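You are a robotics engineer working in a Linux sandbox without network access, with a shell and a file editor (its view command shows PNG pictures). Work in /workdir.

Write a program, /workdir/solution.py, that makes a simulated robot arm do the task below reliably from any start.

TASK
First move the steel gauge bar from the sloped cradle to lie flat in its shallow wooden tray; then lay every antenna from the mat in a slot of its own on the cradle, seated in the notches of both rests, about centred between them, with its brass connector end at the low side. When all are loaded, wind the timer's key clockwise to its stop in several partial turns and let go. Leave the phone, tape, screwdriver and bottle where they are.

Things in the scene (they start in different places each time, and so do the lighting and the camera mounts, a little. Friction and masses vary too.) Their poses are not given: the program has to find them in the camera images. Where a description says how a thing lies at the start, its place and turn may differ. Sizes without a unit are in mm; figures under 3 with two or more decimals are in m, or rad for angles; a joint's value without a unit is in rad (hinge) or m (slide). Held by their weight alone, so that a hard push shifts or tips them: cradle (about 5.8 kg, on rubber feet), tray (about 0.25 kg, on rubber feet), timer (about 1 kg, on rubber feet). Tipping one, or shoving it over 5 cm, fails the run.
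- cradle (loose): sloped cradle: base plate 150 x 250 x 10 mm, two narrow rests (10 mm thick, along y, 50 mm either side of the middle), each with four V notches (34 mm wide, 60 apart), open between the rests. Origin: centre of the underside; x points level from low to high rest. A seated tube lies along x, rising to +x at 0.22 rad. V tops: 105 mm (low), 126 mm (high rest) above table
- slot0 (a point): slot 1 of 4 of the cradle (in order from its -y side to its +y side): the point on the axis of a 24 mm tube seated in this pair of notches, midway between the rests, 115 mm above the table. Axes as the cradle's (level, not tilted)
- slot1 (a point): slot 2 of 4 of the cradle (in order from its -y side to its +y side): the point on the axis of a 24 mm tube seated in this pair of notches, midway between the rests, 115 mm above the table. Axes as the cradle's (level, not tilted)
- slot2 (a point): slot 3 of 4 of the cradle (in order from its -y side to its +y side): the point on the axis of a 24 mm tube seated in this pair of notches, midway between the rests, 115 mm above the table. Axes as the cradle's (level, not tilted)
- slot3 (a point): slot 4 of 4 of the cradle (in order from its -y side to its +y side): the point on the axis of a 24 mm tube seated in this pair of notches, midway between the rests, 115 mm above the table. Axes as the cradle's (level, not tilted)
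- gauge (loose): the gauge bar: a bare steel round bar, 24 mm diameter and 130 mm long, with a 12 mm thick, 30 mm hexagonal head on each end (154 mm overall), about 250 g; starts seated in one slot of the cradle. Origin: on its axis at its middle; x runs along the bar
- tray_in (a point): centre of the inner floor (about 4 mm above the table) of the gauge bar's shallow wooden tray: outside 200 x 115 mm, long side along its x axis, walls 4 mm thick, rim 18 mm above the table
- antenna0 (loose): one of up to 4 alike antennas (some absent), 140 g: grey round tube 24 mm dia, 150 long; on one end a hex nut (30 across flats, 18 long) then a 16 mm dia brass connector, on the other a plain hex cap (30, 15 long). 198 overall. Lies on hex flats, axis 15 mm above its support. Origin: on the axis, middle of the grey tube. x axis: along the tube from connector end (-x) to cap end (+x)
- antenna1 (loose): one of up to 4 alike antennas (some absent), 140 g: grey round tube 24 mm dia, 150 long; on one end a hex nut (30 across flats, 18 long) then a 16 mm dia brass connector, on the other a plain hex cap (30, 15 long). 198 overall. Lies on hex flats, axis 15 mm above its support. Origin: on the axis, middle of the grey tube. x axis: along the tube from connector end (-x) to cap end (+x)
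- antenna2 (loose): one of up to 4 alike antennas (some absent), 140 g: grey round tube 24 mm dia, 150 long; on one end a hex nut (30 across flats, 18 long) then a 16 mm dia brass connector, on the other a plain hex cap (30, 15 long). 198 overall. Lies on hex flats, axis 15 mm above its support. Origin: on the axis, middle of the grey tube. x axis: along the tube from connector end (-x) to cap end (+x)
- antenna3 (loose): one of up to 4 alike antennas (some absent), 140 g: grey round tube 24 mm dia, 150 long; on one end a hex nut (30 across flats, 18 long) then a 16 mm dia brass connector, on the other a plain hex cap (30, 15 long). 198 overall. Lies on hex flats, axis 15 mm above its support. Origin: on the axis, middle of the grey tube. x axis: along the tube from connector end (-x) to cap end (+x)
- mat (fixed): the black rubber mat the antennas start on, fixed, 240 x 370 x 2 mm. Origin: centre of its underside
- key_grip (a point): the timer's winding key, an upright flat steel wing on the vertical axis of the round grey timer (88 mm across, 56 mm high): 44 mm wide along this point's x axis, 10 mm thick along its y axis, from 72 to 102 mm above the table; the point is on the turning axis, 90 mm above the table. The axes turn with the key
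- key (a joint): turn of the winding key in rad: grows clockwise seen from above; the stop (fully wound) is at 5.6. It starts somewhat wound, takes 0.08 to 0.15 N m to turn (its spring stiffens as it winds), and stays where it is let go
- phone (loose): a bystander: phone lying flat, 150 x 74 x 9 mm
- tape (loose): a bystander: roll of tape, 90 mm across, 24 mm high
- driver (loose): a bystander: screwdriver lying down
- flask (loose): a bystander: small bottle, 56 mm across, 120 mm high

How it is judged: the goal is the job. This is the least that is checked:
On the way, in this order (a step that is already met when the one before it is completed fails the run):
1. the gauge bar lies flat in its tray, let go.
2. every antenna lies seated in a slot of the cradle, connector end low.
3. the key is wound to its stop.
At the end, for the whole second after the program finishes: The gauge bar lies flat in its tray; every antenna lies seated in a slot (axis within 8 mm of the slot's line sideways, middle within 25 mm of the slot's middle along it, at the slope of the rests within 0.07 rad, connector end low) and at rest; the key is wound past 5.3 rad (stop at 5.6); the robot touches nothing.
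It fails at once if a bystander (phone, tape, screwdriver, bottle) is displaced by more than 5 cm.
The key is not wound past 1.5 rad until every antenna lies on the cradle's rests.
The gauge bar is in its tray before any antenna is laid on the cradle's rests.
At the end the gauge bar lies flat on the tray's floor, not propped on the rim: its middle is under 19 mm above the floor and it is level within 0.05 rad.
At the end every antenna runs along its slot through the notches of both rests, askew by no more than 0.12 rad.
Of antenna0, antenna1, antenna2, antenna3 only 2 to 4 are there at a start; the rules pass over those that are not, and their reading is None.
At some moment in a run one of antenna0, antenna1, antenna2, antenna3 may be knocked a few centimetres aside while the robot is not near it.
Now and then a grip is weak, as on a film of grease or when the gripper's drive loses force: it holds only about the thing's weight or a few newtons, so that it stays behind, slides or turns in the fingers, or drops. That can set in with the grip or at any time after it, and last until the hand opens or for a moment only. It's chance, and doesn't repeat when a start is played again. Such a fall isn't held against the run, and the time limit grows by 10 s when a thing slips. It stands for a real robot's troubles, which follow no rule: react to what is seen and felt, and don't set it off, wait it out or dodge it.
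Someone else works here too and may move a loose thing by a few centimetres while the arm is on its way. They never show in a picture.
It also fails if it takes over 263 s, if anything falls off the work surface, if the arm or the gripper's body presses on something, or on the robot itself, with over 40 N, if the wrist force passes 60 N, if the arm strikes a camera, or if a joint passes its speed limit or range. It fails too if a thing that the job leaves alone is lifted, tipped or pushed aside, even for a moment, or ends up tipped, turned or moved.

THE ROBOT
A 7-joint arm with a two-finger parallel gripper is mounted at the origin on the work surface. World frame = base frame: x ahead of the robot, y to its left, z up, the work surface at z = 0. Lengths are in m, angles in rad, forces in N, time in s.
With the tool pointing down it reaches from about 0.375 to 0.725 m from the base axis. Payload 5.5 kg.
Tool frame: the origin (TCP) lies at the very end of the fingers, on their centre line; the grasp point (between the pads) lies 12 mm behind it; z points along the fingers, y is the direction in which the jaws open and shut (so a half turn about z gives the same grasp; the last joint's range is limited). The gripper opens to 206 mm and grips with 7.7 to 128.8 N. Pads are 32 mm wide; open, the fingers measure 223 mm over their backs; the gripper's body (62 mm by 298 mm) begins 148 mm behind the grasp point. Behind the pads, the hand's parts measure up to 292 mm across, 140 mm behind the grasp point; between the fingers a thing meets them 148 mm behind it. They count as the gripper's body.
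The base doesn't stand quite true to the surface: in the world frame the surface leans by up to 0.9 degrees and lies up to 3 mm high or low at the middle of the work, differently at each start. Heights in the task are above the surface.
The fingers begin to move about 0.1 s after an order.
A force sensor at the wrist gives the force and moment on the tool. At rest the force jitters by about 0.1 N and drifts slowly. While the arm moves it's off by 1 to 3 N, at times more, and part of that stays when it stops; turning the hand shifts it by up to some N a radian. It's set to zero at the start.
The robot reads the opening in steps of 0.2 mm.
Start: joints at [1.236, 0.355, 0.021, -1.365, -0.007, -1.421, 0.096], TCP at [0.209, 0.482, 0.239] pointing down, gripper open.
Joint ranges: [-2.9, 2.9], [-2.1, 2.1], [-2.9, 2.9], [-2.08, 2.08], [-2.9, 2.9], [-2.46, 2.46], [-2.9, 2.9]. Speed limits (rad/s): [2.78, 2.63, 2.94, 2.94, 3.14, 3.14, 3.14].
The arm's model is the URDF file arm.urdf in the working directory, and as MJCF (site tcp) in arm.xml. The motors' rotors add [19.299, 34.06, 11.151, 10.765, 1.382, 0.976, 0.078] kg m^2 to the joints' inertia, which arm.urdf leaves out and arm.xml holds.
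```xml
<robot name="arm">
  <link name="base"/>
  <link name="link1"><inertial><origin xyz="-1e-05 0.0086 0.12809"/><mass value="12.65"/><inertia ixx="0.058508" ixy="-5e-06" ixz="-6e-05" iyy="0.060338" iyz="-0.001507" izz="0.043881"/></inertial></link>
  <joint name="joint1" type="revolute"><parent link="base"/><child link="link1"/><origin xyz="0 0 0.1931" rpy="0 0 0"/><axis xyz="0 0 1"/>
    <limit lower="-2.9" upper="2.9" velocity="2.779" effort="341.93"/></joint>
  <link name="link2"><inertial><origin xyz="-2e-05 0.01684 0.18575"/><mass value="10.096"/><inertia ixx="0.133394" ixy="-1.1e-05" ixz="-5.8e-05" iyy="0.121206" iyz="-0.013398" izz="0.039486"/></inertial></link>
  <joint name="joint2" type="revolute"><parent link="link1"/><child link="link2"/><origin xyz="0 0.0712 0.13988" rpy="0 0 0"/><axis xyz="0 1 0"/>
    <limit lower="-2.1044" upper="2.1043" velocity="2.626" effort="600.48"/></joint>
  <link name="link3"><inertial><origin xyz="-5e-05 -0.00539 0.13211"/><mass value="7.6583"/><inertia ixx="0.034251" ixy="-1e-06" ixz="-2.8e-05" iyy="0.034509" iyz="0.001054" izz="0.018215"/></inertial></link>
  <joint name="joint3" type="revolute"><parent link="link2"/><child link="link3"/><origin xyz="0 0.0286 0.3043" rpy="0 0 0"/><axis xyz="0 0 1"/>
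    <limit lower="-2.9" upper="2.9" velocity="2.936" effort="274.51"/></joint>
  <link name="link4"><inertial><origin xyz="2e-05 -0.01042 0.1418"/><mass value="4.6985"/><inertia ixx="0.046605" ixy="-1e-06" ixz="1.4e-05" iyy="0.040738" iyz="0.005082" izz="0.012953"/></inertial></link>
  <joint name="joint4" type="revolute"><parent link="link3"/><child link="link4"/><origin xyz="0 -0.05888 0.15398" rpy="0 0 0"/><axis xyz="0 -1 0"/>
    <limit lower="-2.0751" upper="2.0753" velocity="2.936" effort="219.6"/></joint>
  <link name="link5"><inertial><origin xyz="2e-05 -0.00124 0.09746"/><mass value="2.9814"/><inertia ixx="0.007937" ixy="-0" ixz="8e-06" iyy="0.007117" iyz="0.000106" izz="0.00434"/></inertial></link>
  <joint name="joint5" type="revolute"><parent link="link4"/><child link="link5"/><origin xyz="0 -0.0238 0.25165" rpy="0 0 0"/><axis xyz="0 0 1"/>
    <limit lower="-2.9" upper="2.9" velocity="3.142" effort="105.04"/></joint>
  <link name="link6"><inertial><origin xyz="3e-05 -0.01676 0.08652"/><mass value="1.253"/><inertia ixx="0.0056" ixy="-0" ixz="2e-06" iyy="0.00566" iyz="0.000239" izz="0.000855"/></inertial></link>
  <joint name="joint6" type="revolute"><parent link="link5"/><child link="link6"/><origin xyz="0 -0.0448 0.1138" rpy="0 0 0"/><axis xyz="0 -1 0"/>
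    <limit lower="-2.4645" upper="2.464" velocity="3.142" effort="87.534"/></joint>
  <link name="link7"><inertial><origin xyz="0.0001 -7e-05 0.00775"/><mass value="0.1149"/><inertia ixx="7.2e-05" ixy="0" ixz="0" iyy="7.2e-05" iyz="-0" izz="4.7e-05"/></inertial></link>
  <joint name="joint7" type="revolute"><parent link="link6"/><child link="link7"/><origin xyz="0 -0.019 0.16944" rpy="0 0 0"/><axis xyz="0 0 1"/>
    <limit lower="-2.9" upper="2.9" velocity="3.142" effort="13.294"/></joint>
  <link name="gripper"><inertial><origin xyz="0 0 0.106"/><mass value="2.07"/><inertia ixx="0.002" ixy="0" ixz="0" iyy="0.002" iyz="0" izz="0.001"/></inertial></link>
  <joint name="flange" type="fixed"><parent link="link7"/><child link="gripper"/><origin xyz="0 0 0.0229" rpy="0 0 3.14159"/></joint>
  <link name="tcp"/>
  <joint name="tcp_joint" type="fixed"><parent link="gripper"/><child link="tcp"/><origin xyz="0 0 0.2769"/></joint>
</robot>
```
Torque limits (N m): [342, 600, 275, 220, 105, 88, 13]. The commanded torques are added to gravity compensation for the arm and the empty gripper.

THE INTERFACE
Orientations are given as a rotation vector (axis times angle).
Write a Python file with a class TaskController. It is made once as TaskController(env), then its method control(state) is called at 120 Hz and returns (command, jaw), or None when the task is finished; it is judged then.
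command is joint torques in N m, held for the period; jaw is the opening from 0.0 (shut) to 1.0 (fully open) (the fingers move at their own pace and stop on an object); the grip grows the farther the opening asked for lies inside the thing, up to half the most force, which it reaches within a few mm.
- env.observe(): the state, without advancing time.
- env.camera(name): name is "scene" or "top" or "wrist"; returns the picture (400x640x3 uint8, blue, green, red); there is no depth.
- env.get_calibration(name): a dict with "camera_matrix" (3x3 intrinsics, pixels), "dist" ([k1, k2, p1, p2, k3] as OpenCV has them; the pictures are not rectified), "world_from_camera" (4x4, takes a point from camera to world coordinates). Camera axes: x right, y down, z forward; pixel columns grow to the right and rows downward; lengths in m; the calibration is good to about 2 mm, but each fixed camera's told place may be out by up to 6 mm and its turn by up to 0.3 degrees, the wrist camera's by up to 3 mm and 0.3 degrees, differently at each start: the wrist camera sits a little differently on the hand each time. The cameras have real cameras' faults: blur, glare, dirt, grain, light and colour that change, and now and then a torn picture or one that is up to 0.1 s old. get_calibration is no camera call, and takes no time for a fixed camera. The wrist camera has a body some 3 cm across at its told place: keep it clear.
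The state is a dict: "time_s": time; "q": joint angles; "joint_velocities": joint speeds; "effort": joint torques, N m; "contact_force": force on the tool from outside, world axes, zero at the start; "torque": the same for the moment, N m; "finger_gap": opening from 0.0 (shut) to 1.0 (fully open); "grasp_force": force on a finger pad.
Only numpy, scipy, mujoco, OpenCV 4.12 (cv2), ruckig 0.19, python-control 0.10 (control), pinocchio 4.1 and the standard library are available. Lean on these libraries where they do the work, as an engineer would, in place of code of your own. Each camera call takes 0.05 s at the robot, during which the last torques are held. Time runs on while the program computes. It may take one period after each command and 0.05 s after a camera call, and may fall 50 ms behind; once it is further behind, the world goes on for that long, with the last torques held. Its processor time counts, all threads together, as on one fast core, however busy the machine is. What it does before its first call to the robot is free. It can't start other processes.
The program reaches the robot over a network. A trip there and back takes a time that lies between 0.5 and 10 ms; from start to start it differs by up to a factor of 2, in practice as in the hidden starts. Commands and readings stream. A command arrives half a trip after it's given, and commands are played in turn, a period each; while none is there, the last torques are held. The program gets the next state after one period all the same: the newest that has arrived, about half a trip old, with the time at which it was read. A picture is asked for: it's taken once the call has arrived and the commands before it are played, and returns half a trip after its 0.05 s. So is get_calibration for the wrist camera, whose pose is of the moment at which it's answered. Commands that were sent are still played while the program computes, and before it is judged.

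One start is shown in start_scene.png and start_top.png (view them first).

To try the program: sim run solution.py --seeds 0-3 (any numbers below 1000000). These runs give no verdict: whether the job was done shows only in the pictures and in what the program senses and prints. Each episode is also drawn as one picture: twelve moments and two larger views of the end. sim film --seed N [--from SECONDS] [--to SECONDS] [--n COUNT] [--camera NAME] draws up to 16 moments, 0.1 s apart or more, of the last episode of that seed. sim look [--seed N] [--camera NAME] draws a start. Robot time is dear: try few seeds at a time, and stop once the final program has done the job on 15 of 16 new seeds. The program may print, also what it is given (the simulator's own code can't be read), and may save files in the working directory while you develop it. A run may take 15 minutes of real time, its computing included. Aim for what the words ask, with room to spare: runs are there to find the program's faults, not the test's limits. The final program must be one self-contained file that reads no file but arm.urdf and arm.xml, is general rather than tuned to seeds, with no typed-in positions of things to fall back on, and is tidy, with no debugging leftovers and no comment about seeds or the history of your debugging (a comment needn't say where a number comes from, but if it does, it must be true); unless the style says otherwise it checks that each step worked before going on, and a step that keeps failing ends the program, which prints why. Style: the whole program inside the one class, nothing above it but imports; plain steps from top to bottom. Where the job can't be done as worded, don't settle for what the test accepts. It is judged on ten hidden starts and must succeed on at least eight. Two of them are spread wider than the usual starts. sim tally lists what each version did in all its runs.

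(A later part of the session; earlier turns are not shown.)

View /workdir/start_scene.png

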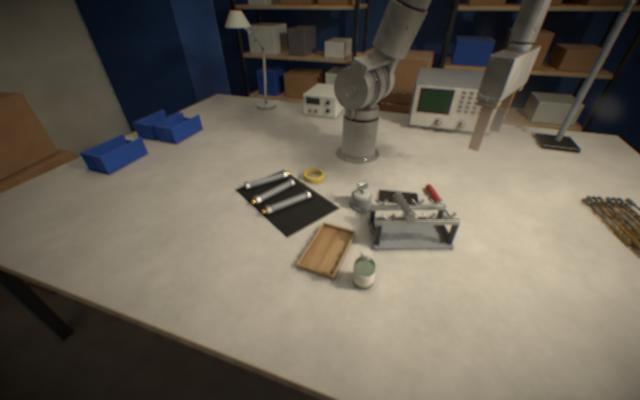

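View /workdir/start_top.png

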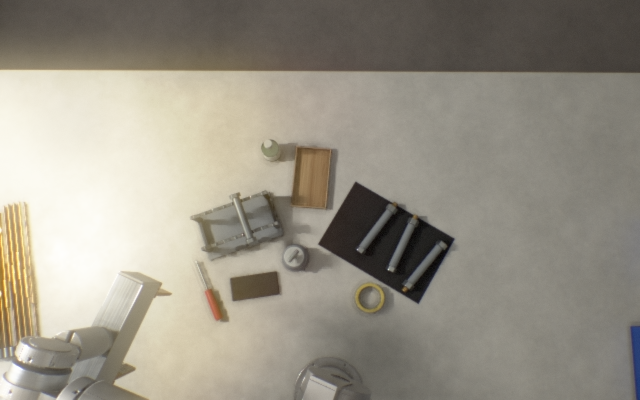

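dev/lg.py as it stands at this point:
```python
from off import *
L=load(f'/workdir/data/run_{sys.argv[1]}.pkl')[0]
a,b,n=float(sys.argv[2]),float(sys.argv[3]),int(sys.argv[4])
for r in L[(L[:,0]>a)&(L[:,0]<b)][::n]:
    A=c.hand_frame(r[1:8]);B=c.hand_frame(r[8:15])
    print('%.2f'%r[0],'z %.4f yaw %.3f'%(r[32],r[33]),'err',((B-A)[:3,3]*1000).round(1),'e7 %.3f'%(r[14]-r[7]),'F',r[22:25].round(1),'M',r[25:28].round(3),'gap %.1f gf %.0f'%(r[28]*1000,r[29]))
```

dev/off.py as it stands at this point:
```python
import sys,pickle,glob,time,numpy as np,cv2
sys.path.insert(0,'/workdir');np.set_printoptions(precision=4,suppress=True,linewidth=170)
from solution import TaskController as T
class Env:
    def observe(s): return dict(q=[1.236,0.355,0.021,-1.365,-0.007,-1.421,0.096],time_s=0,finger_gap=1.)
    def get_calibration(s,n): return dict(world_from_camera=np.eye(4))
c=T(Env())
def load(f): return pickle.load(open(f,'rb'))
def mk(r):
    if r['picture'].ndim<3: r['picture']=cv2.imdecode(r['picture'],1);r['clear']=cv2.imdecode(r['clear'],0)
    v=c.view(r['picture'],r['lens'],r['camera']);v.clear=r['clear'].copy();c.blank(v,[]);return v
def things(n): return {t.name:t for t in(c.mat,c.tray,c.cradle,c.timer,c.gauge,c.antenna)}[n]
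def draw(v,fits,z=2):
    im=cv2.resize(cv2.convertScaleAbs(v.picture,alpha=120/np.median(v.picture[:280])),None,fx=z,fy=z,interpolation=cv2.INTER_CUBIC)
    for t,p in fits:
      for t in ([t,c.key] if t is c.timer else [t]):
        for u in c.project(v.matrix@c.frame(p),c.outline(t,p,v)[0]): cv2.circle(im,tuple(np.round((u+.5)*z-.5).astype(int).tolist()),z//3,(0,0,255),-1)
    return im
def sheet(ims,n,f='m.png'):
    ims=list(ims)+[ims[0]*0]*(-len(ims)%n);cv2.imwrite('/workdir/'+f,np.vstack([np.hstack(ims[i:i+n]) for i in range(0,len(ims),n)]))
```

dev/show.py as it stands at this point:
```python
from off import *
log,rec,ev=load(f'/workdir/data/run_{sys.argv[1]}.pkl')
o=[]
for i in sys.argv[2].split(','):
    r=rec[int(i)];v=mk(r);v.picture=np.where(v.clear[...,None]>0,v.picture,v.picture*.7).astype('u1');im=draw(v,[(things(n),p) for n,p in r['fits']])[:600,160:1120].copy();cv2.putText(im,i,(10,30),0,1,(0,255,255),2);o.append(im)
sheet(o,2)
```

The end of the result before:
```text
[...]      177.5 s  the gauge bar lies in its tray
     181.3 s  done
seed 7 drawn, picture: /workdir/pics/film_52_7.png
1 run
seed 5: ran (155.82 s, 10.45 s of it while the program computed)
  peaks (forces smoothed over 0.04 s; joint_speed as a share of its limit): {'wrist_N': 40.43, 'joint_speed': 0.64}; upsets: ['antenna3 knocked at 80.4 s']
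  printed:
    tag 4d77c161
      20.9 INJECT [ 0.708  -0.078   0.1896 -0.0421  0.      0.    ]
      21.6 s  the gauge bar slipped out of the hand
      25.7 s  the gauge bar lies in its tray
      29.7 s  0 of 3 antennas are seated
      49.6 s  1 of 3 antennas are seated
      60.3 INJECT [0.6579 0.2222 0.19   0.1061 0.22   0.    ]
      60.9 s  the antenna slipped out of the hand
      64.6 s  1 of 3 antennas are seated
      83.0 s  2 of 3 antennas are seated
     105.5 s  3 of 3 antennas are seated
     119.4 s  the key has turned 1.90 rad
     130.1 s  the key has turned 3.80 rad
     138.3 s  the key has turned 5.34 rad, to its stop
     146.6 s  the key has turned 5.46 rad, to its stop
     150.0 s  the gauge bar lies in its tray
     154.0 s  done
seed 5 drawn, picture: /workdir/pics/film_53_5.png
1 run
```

```bash
cd /workdir; awk '$1>72&&$1<112' data/run_44094f07.txt | grep -v "   bar"| cut -c1-220| sed 's/np.float64//g'; python dev/lg.py 44094f07 77.8 81 12 | cut -d' ' -f1,3,5- | sed 's/err.*F/F/';  python dev/lg.py 44094f07 171 173.5 6 | awk '$NF>0'| cut -d' ' -f1,3,5- | sed 's/e7.*F/F/'; python dev/lg.py 4d77c161 143 146 6 | awk '$NF>0'| cut -d' ' -f1,3,5- | sed 's/e7.*F/F/'; python - <<'E'
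import sys;sys.path.insert(0,'dev')
from off import *
for t in('44094f07','4d77c161'):
    L=load(f'data/run_{t}.pkl')[0];f=np.linalg.norm(L[:,22:25],axis=1);print(L[f.argmax(),0],f.max())
E
python dev/show.py 44094f07 29,31,32,33
```

View /workdir/m.png

```text
  72.8 find mat [ 0.4725 -0.3731 -0.0063 -0.4501  0.    ] 0.643 [25, 26]
  72.8 bars antenna [ 0.4126 -0.5054  0.0122  2.6137 -0.    ] 0.607 [25, 26]
  72.8 bars antenna [ 0.3826 -0.4525  0.0121  2.6405 -0.0144] 0.561 [25, 26]
  72.8 SAY 2 of 4 antennas are seated
  72.8 grip {'merit': (-0.013644593792717622), 'offset': (0.0), 'gap': (0.029), 'cramped': np.True_, 'free_side': np.int64(1)}
  75.7 find antenna [ 0.4128 -0.5066  0.0122  2.6182 -0.    ] 0.484 [27]
  75.7 SAY there is no room for a finger beside the antenna
  78.3 move stopped [ 0.4128 -0.5066  0.0169 -0.5234  0.      0.    ] goal [ 0.4128 -0.5066  0.0142 -0.5234  0.    ] F [ 0.3203 -0.2051  6.6223] M [ 0.3876 -0.1796 -0.018 ]
  84.4 find mat [ 0.4723 -0.3733 -0.006  -0.4502  0.    ] 0.537 [28, 29]
  84.4 bars antenna [ 0.3826 -0.4525  0.0125  2.6396 -0.0159] 0.593 [28, 29]
  84.4 bars antenna [ 0.4011 -0.5249  0.0121  2.6125  0.0106] 0.545 [28, 29]
  84.4 bars antenna [ 0.3734 -0.4752  0.0172  5.7787  0.0186] 0.303 [28, 29]
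  84.4 SAY 2 of 4 antennas are seated
  84.4 grip {'merit': (0.00844478043852153), 'offset': (0.0), 'gap': (0.042), 'cramped': np.False_, 'free_side': np.int64(1)}
  87.6 find antenna [ 0.4011 -0.5254  0.0121  2.6208  0.0106] 0.472 [30]
  91.8 hold False -1 0.000 0.011 -0.00 antenna [ 0.4011 -0.5254  0.201   2.6208  0.0106] 0.0 [31]
  95.1 SAY the antenna has shifted in the hand
  95.1 hold True -1 0.002 0.011 0.15 antenna [0.5157 0.2143 0.1887 6.3758 0.07  ] 0.0 [32]
  95.1 find cradle [0.5134 0.2453 0.0038 0.094  0.    ] 0.287 [32]
  96.7 hold False -1 0.002 0.011 0.15 antenna [0.5162 0.2155 0.1888 6.3772 0.22  ] 0.0 [33]
  96.7 find cradle [0.5134 0.2453 0.0038 0.0923 0.    ] 0.289 [33]
  99.0 move stopped [ 0.5221  0.2159  0.1161  3.2339 -0.37   -0.4   ] goal [ 0.5221  0.2159  0.109   3.2339 -0.37  ] F [-0.9936 -3.4447  8.0363] M [-0.9997  0.5416 -0.1828]
  99.0 SAY the antenna touched down too early
  99.9 hold False -1 0.002 0.011 0.15 antenna [0.5162 0.2154 0.1888 6.3755 0.22  ] 0.0 [34]
  99.9 find cradle [0.5135 0.2451 0.0038 0.0922 0.    ] 0.287 [34]
 102.1 move stopped [ 0.5222  0.2158  0.1161  3.2338 -0.37   -0.4   ] goal [ 0.5222  0.2158  0.109   3.2338 -0.37  ] F [-1.0288 -3.2231  8.1888] M [-0.9537  0.5278 -0.1732]
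 107.6 find cradle [0.5149 0.2446 0.0034 0.0941 0.    ] 0.241 [35, 36]
 107.6 seated [ 0.0005  0.0907  0.1156 -0.0006  0.224 ]
 107.6 seated [ 0.001   0.0305  0.116  -0.0034  0.2284]
 107.6 seated [ 0.001  -0.0295  0.1154 -0.0021  0.2204]
 107.6 astray []
 111.6 find mat [ 0.4724 -0.3732 -0.0065 -0.45    0.    ] 0.637 [37, 38]
 111.6 bars antenna [ 0.3823 -0.4526  0.012   2.6398 -0.008 ] 0.58 [37, 38]
 111.6 SAY 3 of 4 antennas are seated
 111.6 grip {'merit': (0.009049999999999999), 'offset': (0.0), 'gap': (0.05), 'cramped': np.False_, 'free_side': np.int64(-1)}
77.81 0.0222 -0.523 F [-0.3 -0.7 -0.3] M [ 0.012  0.028 -0.011] gap 21.0 gf 0
77.91 0.0215 -0.523 F [-0.7 -1.1 -0.3] M [-0.009  0.003 -0.009] gap 21.0 gf 0
78.01 0.0203 -0.523 F [-0.3 -0.8  0.3] M [-0.008  0.018 -0.017] gap 21.0 gf 0
78.11 0.0191 -0.523 F [-0.1 -0.9  0. ] M [-0.011  0.003 -0.006] gap 21.0 gf 0
78.21 0.0179 -0.523 F [-0.1 -0.9  0.2] M [-0.014  0.014 -0.017] gap 21.0 gf 0
78.31 0.0169 -0.523 F [0.1 0.4 8.3] M [ 0.516 -0.092 -0.016] gap 21.0 gf 3
78.41 0.0169 -0.523 F [-0.4  0.5  4.6] M [ 0.436 -0.059 -0.011] gap 21.0 gf 2
78.51 0.0171 -0.523 F [-0.2  0.3  4.9] M [ 0.44  -0.026 -0.012] gap 21.0 gf 2
78.61 0.0172 -0.523 F [0.1 0.3 4.9] M [ 0.419 -0.07  -0.014] gap 21.0 gf 2
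78.71 0.0172 -0.523 F [-0.2  0.2  5. ] M [ 0.436 -0.063 -0.013] gap 21.0 gf 2
78.81 0.0172 -0.523 F [4.6 4.8 8.2] M [ 1.62  -1.434 -0.017] gap 17.2 gf 54
78.91 0.0172 -0.523 F [1.8 1.4 4.8] M [ 0.784 -0.644 -0.001] gap 17.0 gf 53
79.01 0.0172 -0.523 F [1.6 1.4 4.8] M [ 0.763 -0.624 -0.01 ] gap 17.0 gf 53
79.11 0.0175 -0.523 F [-0.7 -1.1 -4. ] M [-0.005  0.051 -0.015] gap 17.0 gf 51
79.21 0.0201 -0.523 F [-0.1 -0.9 -0.6] M [ 0.007 -0.003 -0.003] gap 16.9 gf 51
79.31 0.0212 -0.523 F [-0.5 -0.6 -1.8] M [ 0.037  0.034 -0.009] gap 16.9 gf 51
79.41 0.0212 -0.523 F [ 0.3 -0.6 -1.7] M [ 0.042 -0.01  -0.013] gap 16.9 gf 51
79.51 0.0212 -0.523 F [ 0.3 -0.1 -1.3] M [ 0.153 -0.071 -0.007] gap 16.9 gf 51
79.61 0.0212 -0.523 F [-0.2 -1.3 -1.8] M [-0.029  0.025 -0.014] gap 16.9 gf 51
79.71 0.0212 -0.523 F [-0.5 -1.6 -1.4] M [-0.117  0.084 -0.017] gap 16.9 gf 51
79.81 0.0212 -0.523 F [-0.4 -1.1 -1.7] M [-0.047  0.019 -0.008] gap 16.9 gf 51
79.91 0.0212 -0.523 F [ 0.1 -0.4 -1.8] M [ 0.009 -0.005 -0.009] gap 16.9 gf 51
80.01 0.0208 -0.523 F [ 0.7 -1.6 -0.7] M [-0.09  -0.068 -0.011] gap 16.9 gf 51
80.11 0.0195 -0.523 F [-0.3 -0.7 -1.9] M [ 0.001  0.015 -0.01 ] gap 16.9 gf 51
80.21 0.0192 -0.523 F [-0.3 -0.6 -1.3] M [ 0.011  0.014 -0.009] gap 16.9 gf 51
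80.31 0.0192 -0.523 F [-0.2 -0.8 -1.6] M [ 0.007  0.014 -0.008] gap 16.9 gf 51
80.41 0.0192 -0.523 F [-0.5 -1.   0. ] M [-0.017  0.015 -0.005] gap 26.8 gf 0
80.51 0.0192 -0.523 F [ 0.  -0.9  0.1] M [-0.007  0.013 -0.017] gap 29.6 gf 0
80.61 0.0192 -0.523 F [-0.2 -1.1 -0.1] M [-0.013  0.008 -0.012] gap 29.9 gf 0
80.71 0.0192 -0.523 F [-0.3 -0.7  0. ] M [-0.009  0.013 -0.005] gap 30.0 gf 0
80.81 0.0209 -0.523 F [-0.1 -1.3 -2.3] M [-0.05  -0.022 -0.013] gap 30.0 gf 0
80.91 0.0305 -0.523 F [-0.5 -0.3 -1.7] M [ 0.     0.018 -0.012] gap 30.0 gf 0
171.61 0.0775 0.499 err [-0.  -0.1 -0.1] F [-1.8  0.2  0.2] M [ 0.202  0.503 -0.052] gap 10.9 gf 3
171.66 0.0775 0.499 err [-0.1 -0.  -0.1] F [-3.5  2.   1.1] M [ 0.937  1.256 -0.02 ] gap 9.8 gf 52
171.71 0.0775 0.499 err [-0.1 -0.  -0.1] F [-2.7  1.5  0.7] M [ 0.843  1.018 -0.006] gap 9.8 gf 57
171.76 0.0775 0.499 err [-0.1 -0.1 -0.1] F [-2.9  1.5  0.5] M [ 0.853  1.018 -0.003] gap 9.8 gf 57
171.81 0.0774 0.499 err [ 0.  -0.1  0. ] F [-1.5  1.4  2.4] M [ 0.849  0.74  -0.003] gap 9.8 gf 57
171.86 0.0773 0.499 err [-0.1 -0.2  0. ] F [ 1.2  1.3 12.3] M [ 0.884 -0.161 -0.006] gap 9.8 gf 57
171.91 0.0772 0.499 err [-0.1 -0.3  0.1] F [ 0.7  1.4 12.5] M [ 0.895 -0.126 -0.008] gap 9.8 gf 57
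171.96 0.0772 0.499 err [-0.1 -0.4  0.1] F [ 0.7  1.4 12.4] M [ 0.895 -0.139 -0.013] gap 9.8 gf 57
172.01 0.0771 0.499 err [-0.1 -0.5  0.1] F [ 0.6  1.6 12.3] M [ 0.896 -0.125 -0.006] gap 9.8 gf 57
172.06 0.0771 0.499 err [-0.1 -0.5  0.2] F [ 0.7  1.3 12.2] M [ 0.894 -0.132 -0.009] gap 9.8 gf 57
172.11 0.0771 0.499 err [-0.1 -0.6  0.2] F [ 0.8  1.7 12.3] M [ 0.895 -0.131 -0.014] gap 9.8 gf 57
172.16 0.0770 0.499 err [-0.1 -0.6  0.2] F [ 0.6  1.6 12.3] M [ 0.887 -0.131 -0.009] gap 9.8 gf 57
172.21 0.0770 0.499 err [-0.1 -0.7  0.3] F [ 0.7  1.5 12.3] M [ 0.894 -0.127 -0.006] gap 9.8 gf 57
172.26 0.0770 0.499 err [-0.1 -0.7  0.3] F [ 0.4 -0.1 12.2] M [ 0.368 -0.033 -0.01 ] gap 9.8 gf 57
172.31 0.0770 0.499 err [-0.1 -0.6  0.3] F [ 0.7 -0.2 12.2] M [ 0.36  -0.031 -0.006] gap 9.8 gf 57
172.36 0.0770 0.499 err [-0.1 -0.5  0.3] F [ 0.4 -0.2 12.3] M [ 0.367 -0.041 -0.01 ] gap 9.8 gf 57
172.41 0.0770 0.499 err [-0.1 -0.5  0.3] F [ 0.5 -0.4 12.1] M [ 0.368 -0.037 -0.012] gap 9.8 gf 57
172.46 0.0770 0.499 err [-0.1 -0.5  0.3] F [ 0.5  0.1 12.3] M [ 0.373 -0.038 -0.007] gap 9.8 gf 57
172.51 0.0770 0.499 err [-0.1 -0.5  0.3] F [ 0.8 -0.9 13. ] M [ 0.133 -0.122 -0.012] gap 9.8 gf 57
172.56 0.0770 0.499 err [-0.1 -0.4  0.3] F [ 0.9 -1.8 13.2] M [-0.088 -0.167 -0.008] gap 9.8 gf 57
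172.61 0.0770 0.499 err [-0.1 -0.3  0.3] F [ 0.8 -1.8 13.3] M [-0.1   -0.154 -0.009] gap 9.8 gf 57
172.66 0.0769 0.499 err [-0.1 -0.3  0.3] F [ 1.  -1.8 13.3] M [-0.098 -0.157 -0.007] gap 9.8 gf 57
172.71 0.0769 0.499 err [-0.1 -0.2  0.3] F [ 0.9 -2.  13.4] M [-0.107 -0.152 -0.017] gap 9.8 gf 57
172.76 0.0769 0.499 err [-0.1 -0.2  0.3] F [ 1.  -1.7 13.4] M [-0.108 -0.161 -0.01 ] gap 9.8 gf 57
172.81 0.0769 0.499 err [-0.1 -0.1  0.3] F [ 1.  -1.7 13.3] M [-0.111 -0.15  -0.007] gap 9.8 gf 57
172.86 0.0769 0.499 err [-0.1 -0.1  0.3] F [ 0.8 -1.7 13.3] M [-0.107 -0.151 -0.004] gap 9.8 gf 57
172.91 0.0770 0.498 err [-0.  -0.1  0.3] F [-1.2 -1.2 21.1] M [0.018 0.444 0.006] gap 9.8 gf 57
172.96 0.0770 0.493 err [-0.1 -0.1  0.1] F [ 0.8 -0.9 34.4] M [ 0.106 -0.255  0.155] gap 9.8 gf 57
173.01 0.0771 0.482 err [-0.1  0.  -0.1] F [ 1.5 -2.5 33.8] M [-0.372 -0.205  0.161] gap 9.8 gf 57
173.06 0.0772 0.467 err [-0.1  0.  -0.1] F [ 1.4 -2.8 33.5] M [-0.455 -0.27   0.162] gap 9.8 gf 57
173.11 0.0773 0.447 err [-0.1  0.1 -0.2] F [ 1.5 -3.  32.4] M [-0.6   -0.163  0.161] gap 9.8 gf 57
173.16 0.0774 0.421 err [-0.1  0.1 -0.2] F [ 0.4 -4.1 30.4] M [-0.803  0.018  0.172] gap 9.8 gf 57
173.21 0.0774 0.412 err [-0.1  0.2 -0.3] F [-0.  -3.1 30.9] M [-0.428  0.178  0.482] gap 9.8 gf 57
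173.26 0.0774 0.412 err [-0.1  0.2 -0.3] F [ 0.1 -2.7 30.9] M [-0.329  0.195  0.526] gap 9.8 gf 57
143.46 0.0738 0.996 err [ 0.1  0.1 -0. ] F [ 4.3 -0.8  1.3] M [-0.246 -1.176 -0.049] gap 13.3 gf 2
143.51 0.0738 0.996 err [ 0.1  0.  -0. ] F [4.6 0.4 1.9] M [ 0.162 -1.359 -0.032] gap 10.3 gf 2
143.56 0.0738 0.996 err [ 0.1  0.1 -0. ] F [4.5 0.4 2.9] M [ 0.167 -1.284 -0.005] gap 9.8 gf 56
143.61 0.0738 0.996 err [ 0.1  0.1 -0. ] F [4.7 0.5 3. ] M [ 0.177 -1.287 -0.011] gap 9.8 gf 57
143.66 0.0738 0.996 err [ 0.1  0.1 -0.1] F [4.6 0.5 2.9] M [ 0.169 -1.28  -0.013] gap 9.8 gf 57
143.71 0.0737 0.996 err [0.  0.1 0.1] F [ 2.8 -0.7  1. ] M [-0.267 -0.579 -0.001] gap 9.8 gf 57
143.76 0.0735 0.996 err [0.1 0.2 0.1] F [ 2.5 -2.2  5.3] M [-0.657 -0.478 -0.012] gap 9.8 gf 57
143.81 0.0735 0.996 err [-0.   0.2  0.2] F [ 3.1 -0.5  6.8] M [-0.149 -0.601 -0.011] gap 9.8 gf 57
143.86 0.0734 0.996 err [-0.   0.2  0.2] F [ 2.4 -0.5  7.6] M [-0.215 -0.334  0.006] gap 9.8 gf 57
143.91 0.0733 0.996 err [0.  0.1 0.3] F [ 2.3 -0.7  9.2] M [-0.236 -0.275  0.004] gap 9.8 gf 57
143.96 0.0733 0.996 err [-0.   0.2  0.3] F [ 2.3 -0.6  8.9] M [-0.243 -0.273  0.013] gap 9.8 gf 57
144.01 0.0733 0.996 err [-0.1  0.2  0.3] F [ 2.3 -0.8  9.4] M [-0.24  -0.276 -0.   ] gap 9.8 gf 57
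144.06 0.0732 0.996 err [-0.1  0.2  0.4] F [ 3.1 -0.8 11.6] M [-0.21  -0.426  0.004] gap 9.8 gf 57
144.11 0.0732 0.996 err [-0.1  0.2  0.3] F [ 1.9 -0.6 14.2] M [-0.227 -0.045 -0.005] gap 9.8 gf 57
144.16 0.0732 0.996 err [0.  0.2 0.3] F [ 0.8 -0.7 13.6] M [-0.269  0.291 -0.004] gap 9.8 gf 57
144.21 0.0732 0.996 err [0.  0.2 0.3] F [ 0.7 -0.8 13.5] M [-0.27   0.303 -0.004] gap 9.8 gf 57
144.26 0.0732 0.996 err [0.1 0.2 0.3] F [ 0.7 -0.8 13.5] M [-0.265  0.305  0.   ] gap 9.8 gf 57
144.31 0.0732 0.996 err [0.1 0.2 0.3] F [ 0.8 -0.8 13.6] M [-0.259  0.294  0.003] gap 9.8 gf 57
144.36 0.0732 0.996 err [0.2 0.3 0.3] F [ 0.6 -0.9 13.6] M [-0.259  0.294  0.003] gap 9.8 gf 57
144.41 0.0732 0.996 err [0.2 0.3 0.3] F [ 1.  -0.8 13.4] M [-0.265  0.297  0.001] gap 9.8 gf 57
144.46 0.0732 0.996 err [0.2 0.3 0.3] F [ 0.7 -0.9 13.3] M [-0.268  0.301 -0.001] gap 9.8 gf 57
144.51 0.0732 0.996 err [0.2 0.3 0.3] F [ 0.9 -0.8 13.5] M [-0.264  0.298  0.005] gap 9.8 gf 57
144.56 0.0732 0.996 err [0.3 0.3 0.3] F [ 0.7 -0.6 13.4] M [-0.264  0.299 -0.005] gap 9.8 gf 57
144.61 0.0732 0.996 err [0.2 0.2 0.3] F [ 0.8 -0.8 13.4] M [-0.264  0.299 -0.001] gap 9.8 gf 57
144.66 0.0732 0.996 err [0.2 0.2 0.3] F [ 0.7 -0.9 13.4] M [-0.274  0.307  0.035] gap 9.8 gf 57
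144.71 0.0732 0.996 err [0.2 0.3 0.3] F [ 0.7 -0.6 13.3] M [-0.282  0.306  0.067] gap 9.8 gf 57
144.76 0.0732 0.996 err [0.2 0.3 0.3] F [ 1.4 -0.7 14.8] M [-0.263  0.085  0.062] gap 9.8 gf 57
144.81 0.0732 0.996 err [0.2 0.3 0.3] F [ 1.3 -0.9 14.9] M [-0.267  0.084  0.094] gap 9.8 gf 57
144.86 0.0732 0.996 err [0.1 0.2 0.3] F [ 1.6 -0.8 14.8] M [-0.279  0.086  0.14 ] gap 9.8 gf 57
144.91 0.0732 0.996 err [0.1 0.3 0.3] F [ 1.4 -0.9 15. ] M [-0.282  0.088  0.139] gap 9.8 gf 57
144.96 0.0732 0.996 err [0.2 0.2 0.3] F [ 1.5 -0.7 14.9] M [-0.283  0.09   0.138] gap 9.8 gf 57
145.01 0.0732 0.996 err [0.1 0.3 0.3] F [ 1.6 -0.8 14.9] M [-0.283  0.087  0.143] gap 9.8 gf 57
145.06 0.0732 0.996 err [0.1 0.2 0.3] F [ 1.7 -0.9 15.1] M [-0.286  0.04   0.154] gap 9.8 gf 57
145.11 0.0732 0.994 err [0.1 0.3 0.3] F [ 2.  -0.8 17.3] M [-0.274 -0.081  0.17 ] gap 9.8 gf 57
145.16 0.0733 0.986 err [0.1 0.2 0.2] F [ 2.9 -0.2 24.5] M [-0.108 -0.271  0.167] gap 9.8 gf 57
145.21 0.0733 0.973 err [-0.   0.1  0.1] F [ 2.6  1.5 24.9] M [ 0.391 -0.286  0.172] gap 9.8 gf 57
145.26 0.0734 0.955 err [-0.   0.1  0.1] F [ 2.8  1.  25.1] M [ 0.316 -0.339  0.17 ] gap 9.8 gf 57
145.31 0.0734 0.932 err [-0.1 -0.  -0. ] F [ 3.1  0.7 25.1] M [ 0.215 -0.397  0.177] gap 9.8 gf 57
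145.36 0.0734 0.904 err [-0.1 -0.  -0. ] F [ 4.2  0.2 27.3] M [ 0.116 -0.497  0.181] gap 9.8 gf 57
145.41 0.0735 0.879 err [-0.1 -0.1 -0.1] F [ 4.3 -0.8 31. ] M [-0.021 -0.598  0.573] gap 9.8 gf 57
145.46 0.0735 0.879 err [-0.1 -0.1 -0.1] F [ 0.1 -1.  27.8] M [-0.316  0.661  0.455] gap 9.8 gf 57
145.51 0.0735 0.879 err [-0.1 -0.1 -0.1] F [-0.1 -1.2 27.5] M [-0.315  0.715  0.481] gap 9.8 gf 57
143.7 35.705246
115.3917 41.438602
```

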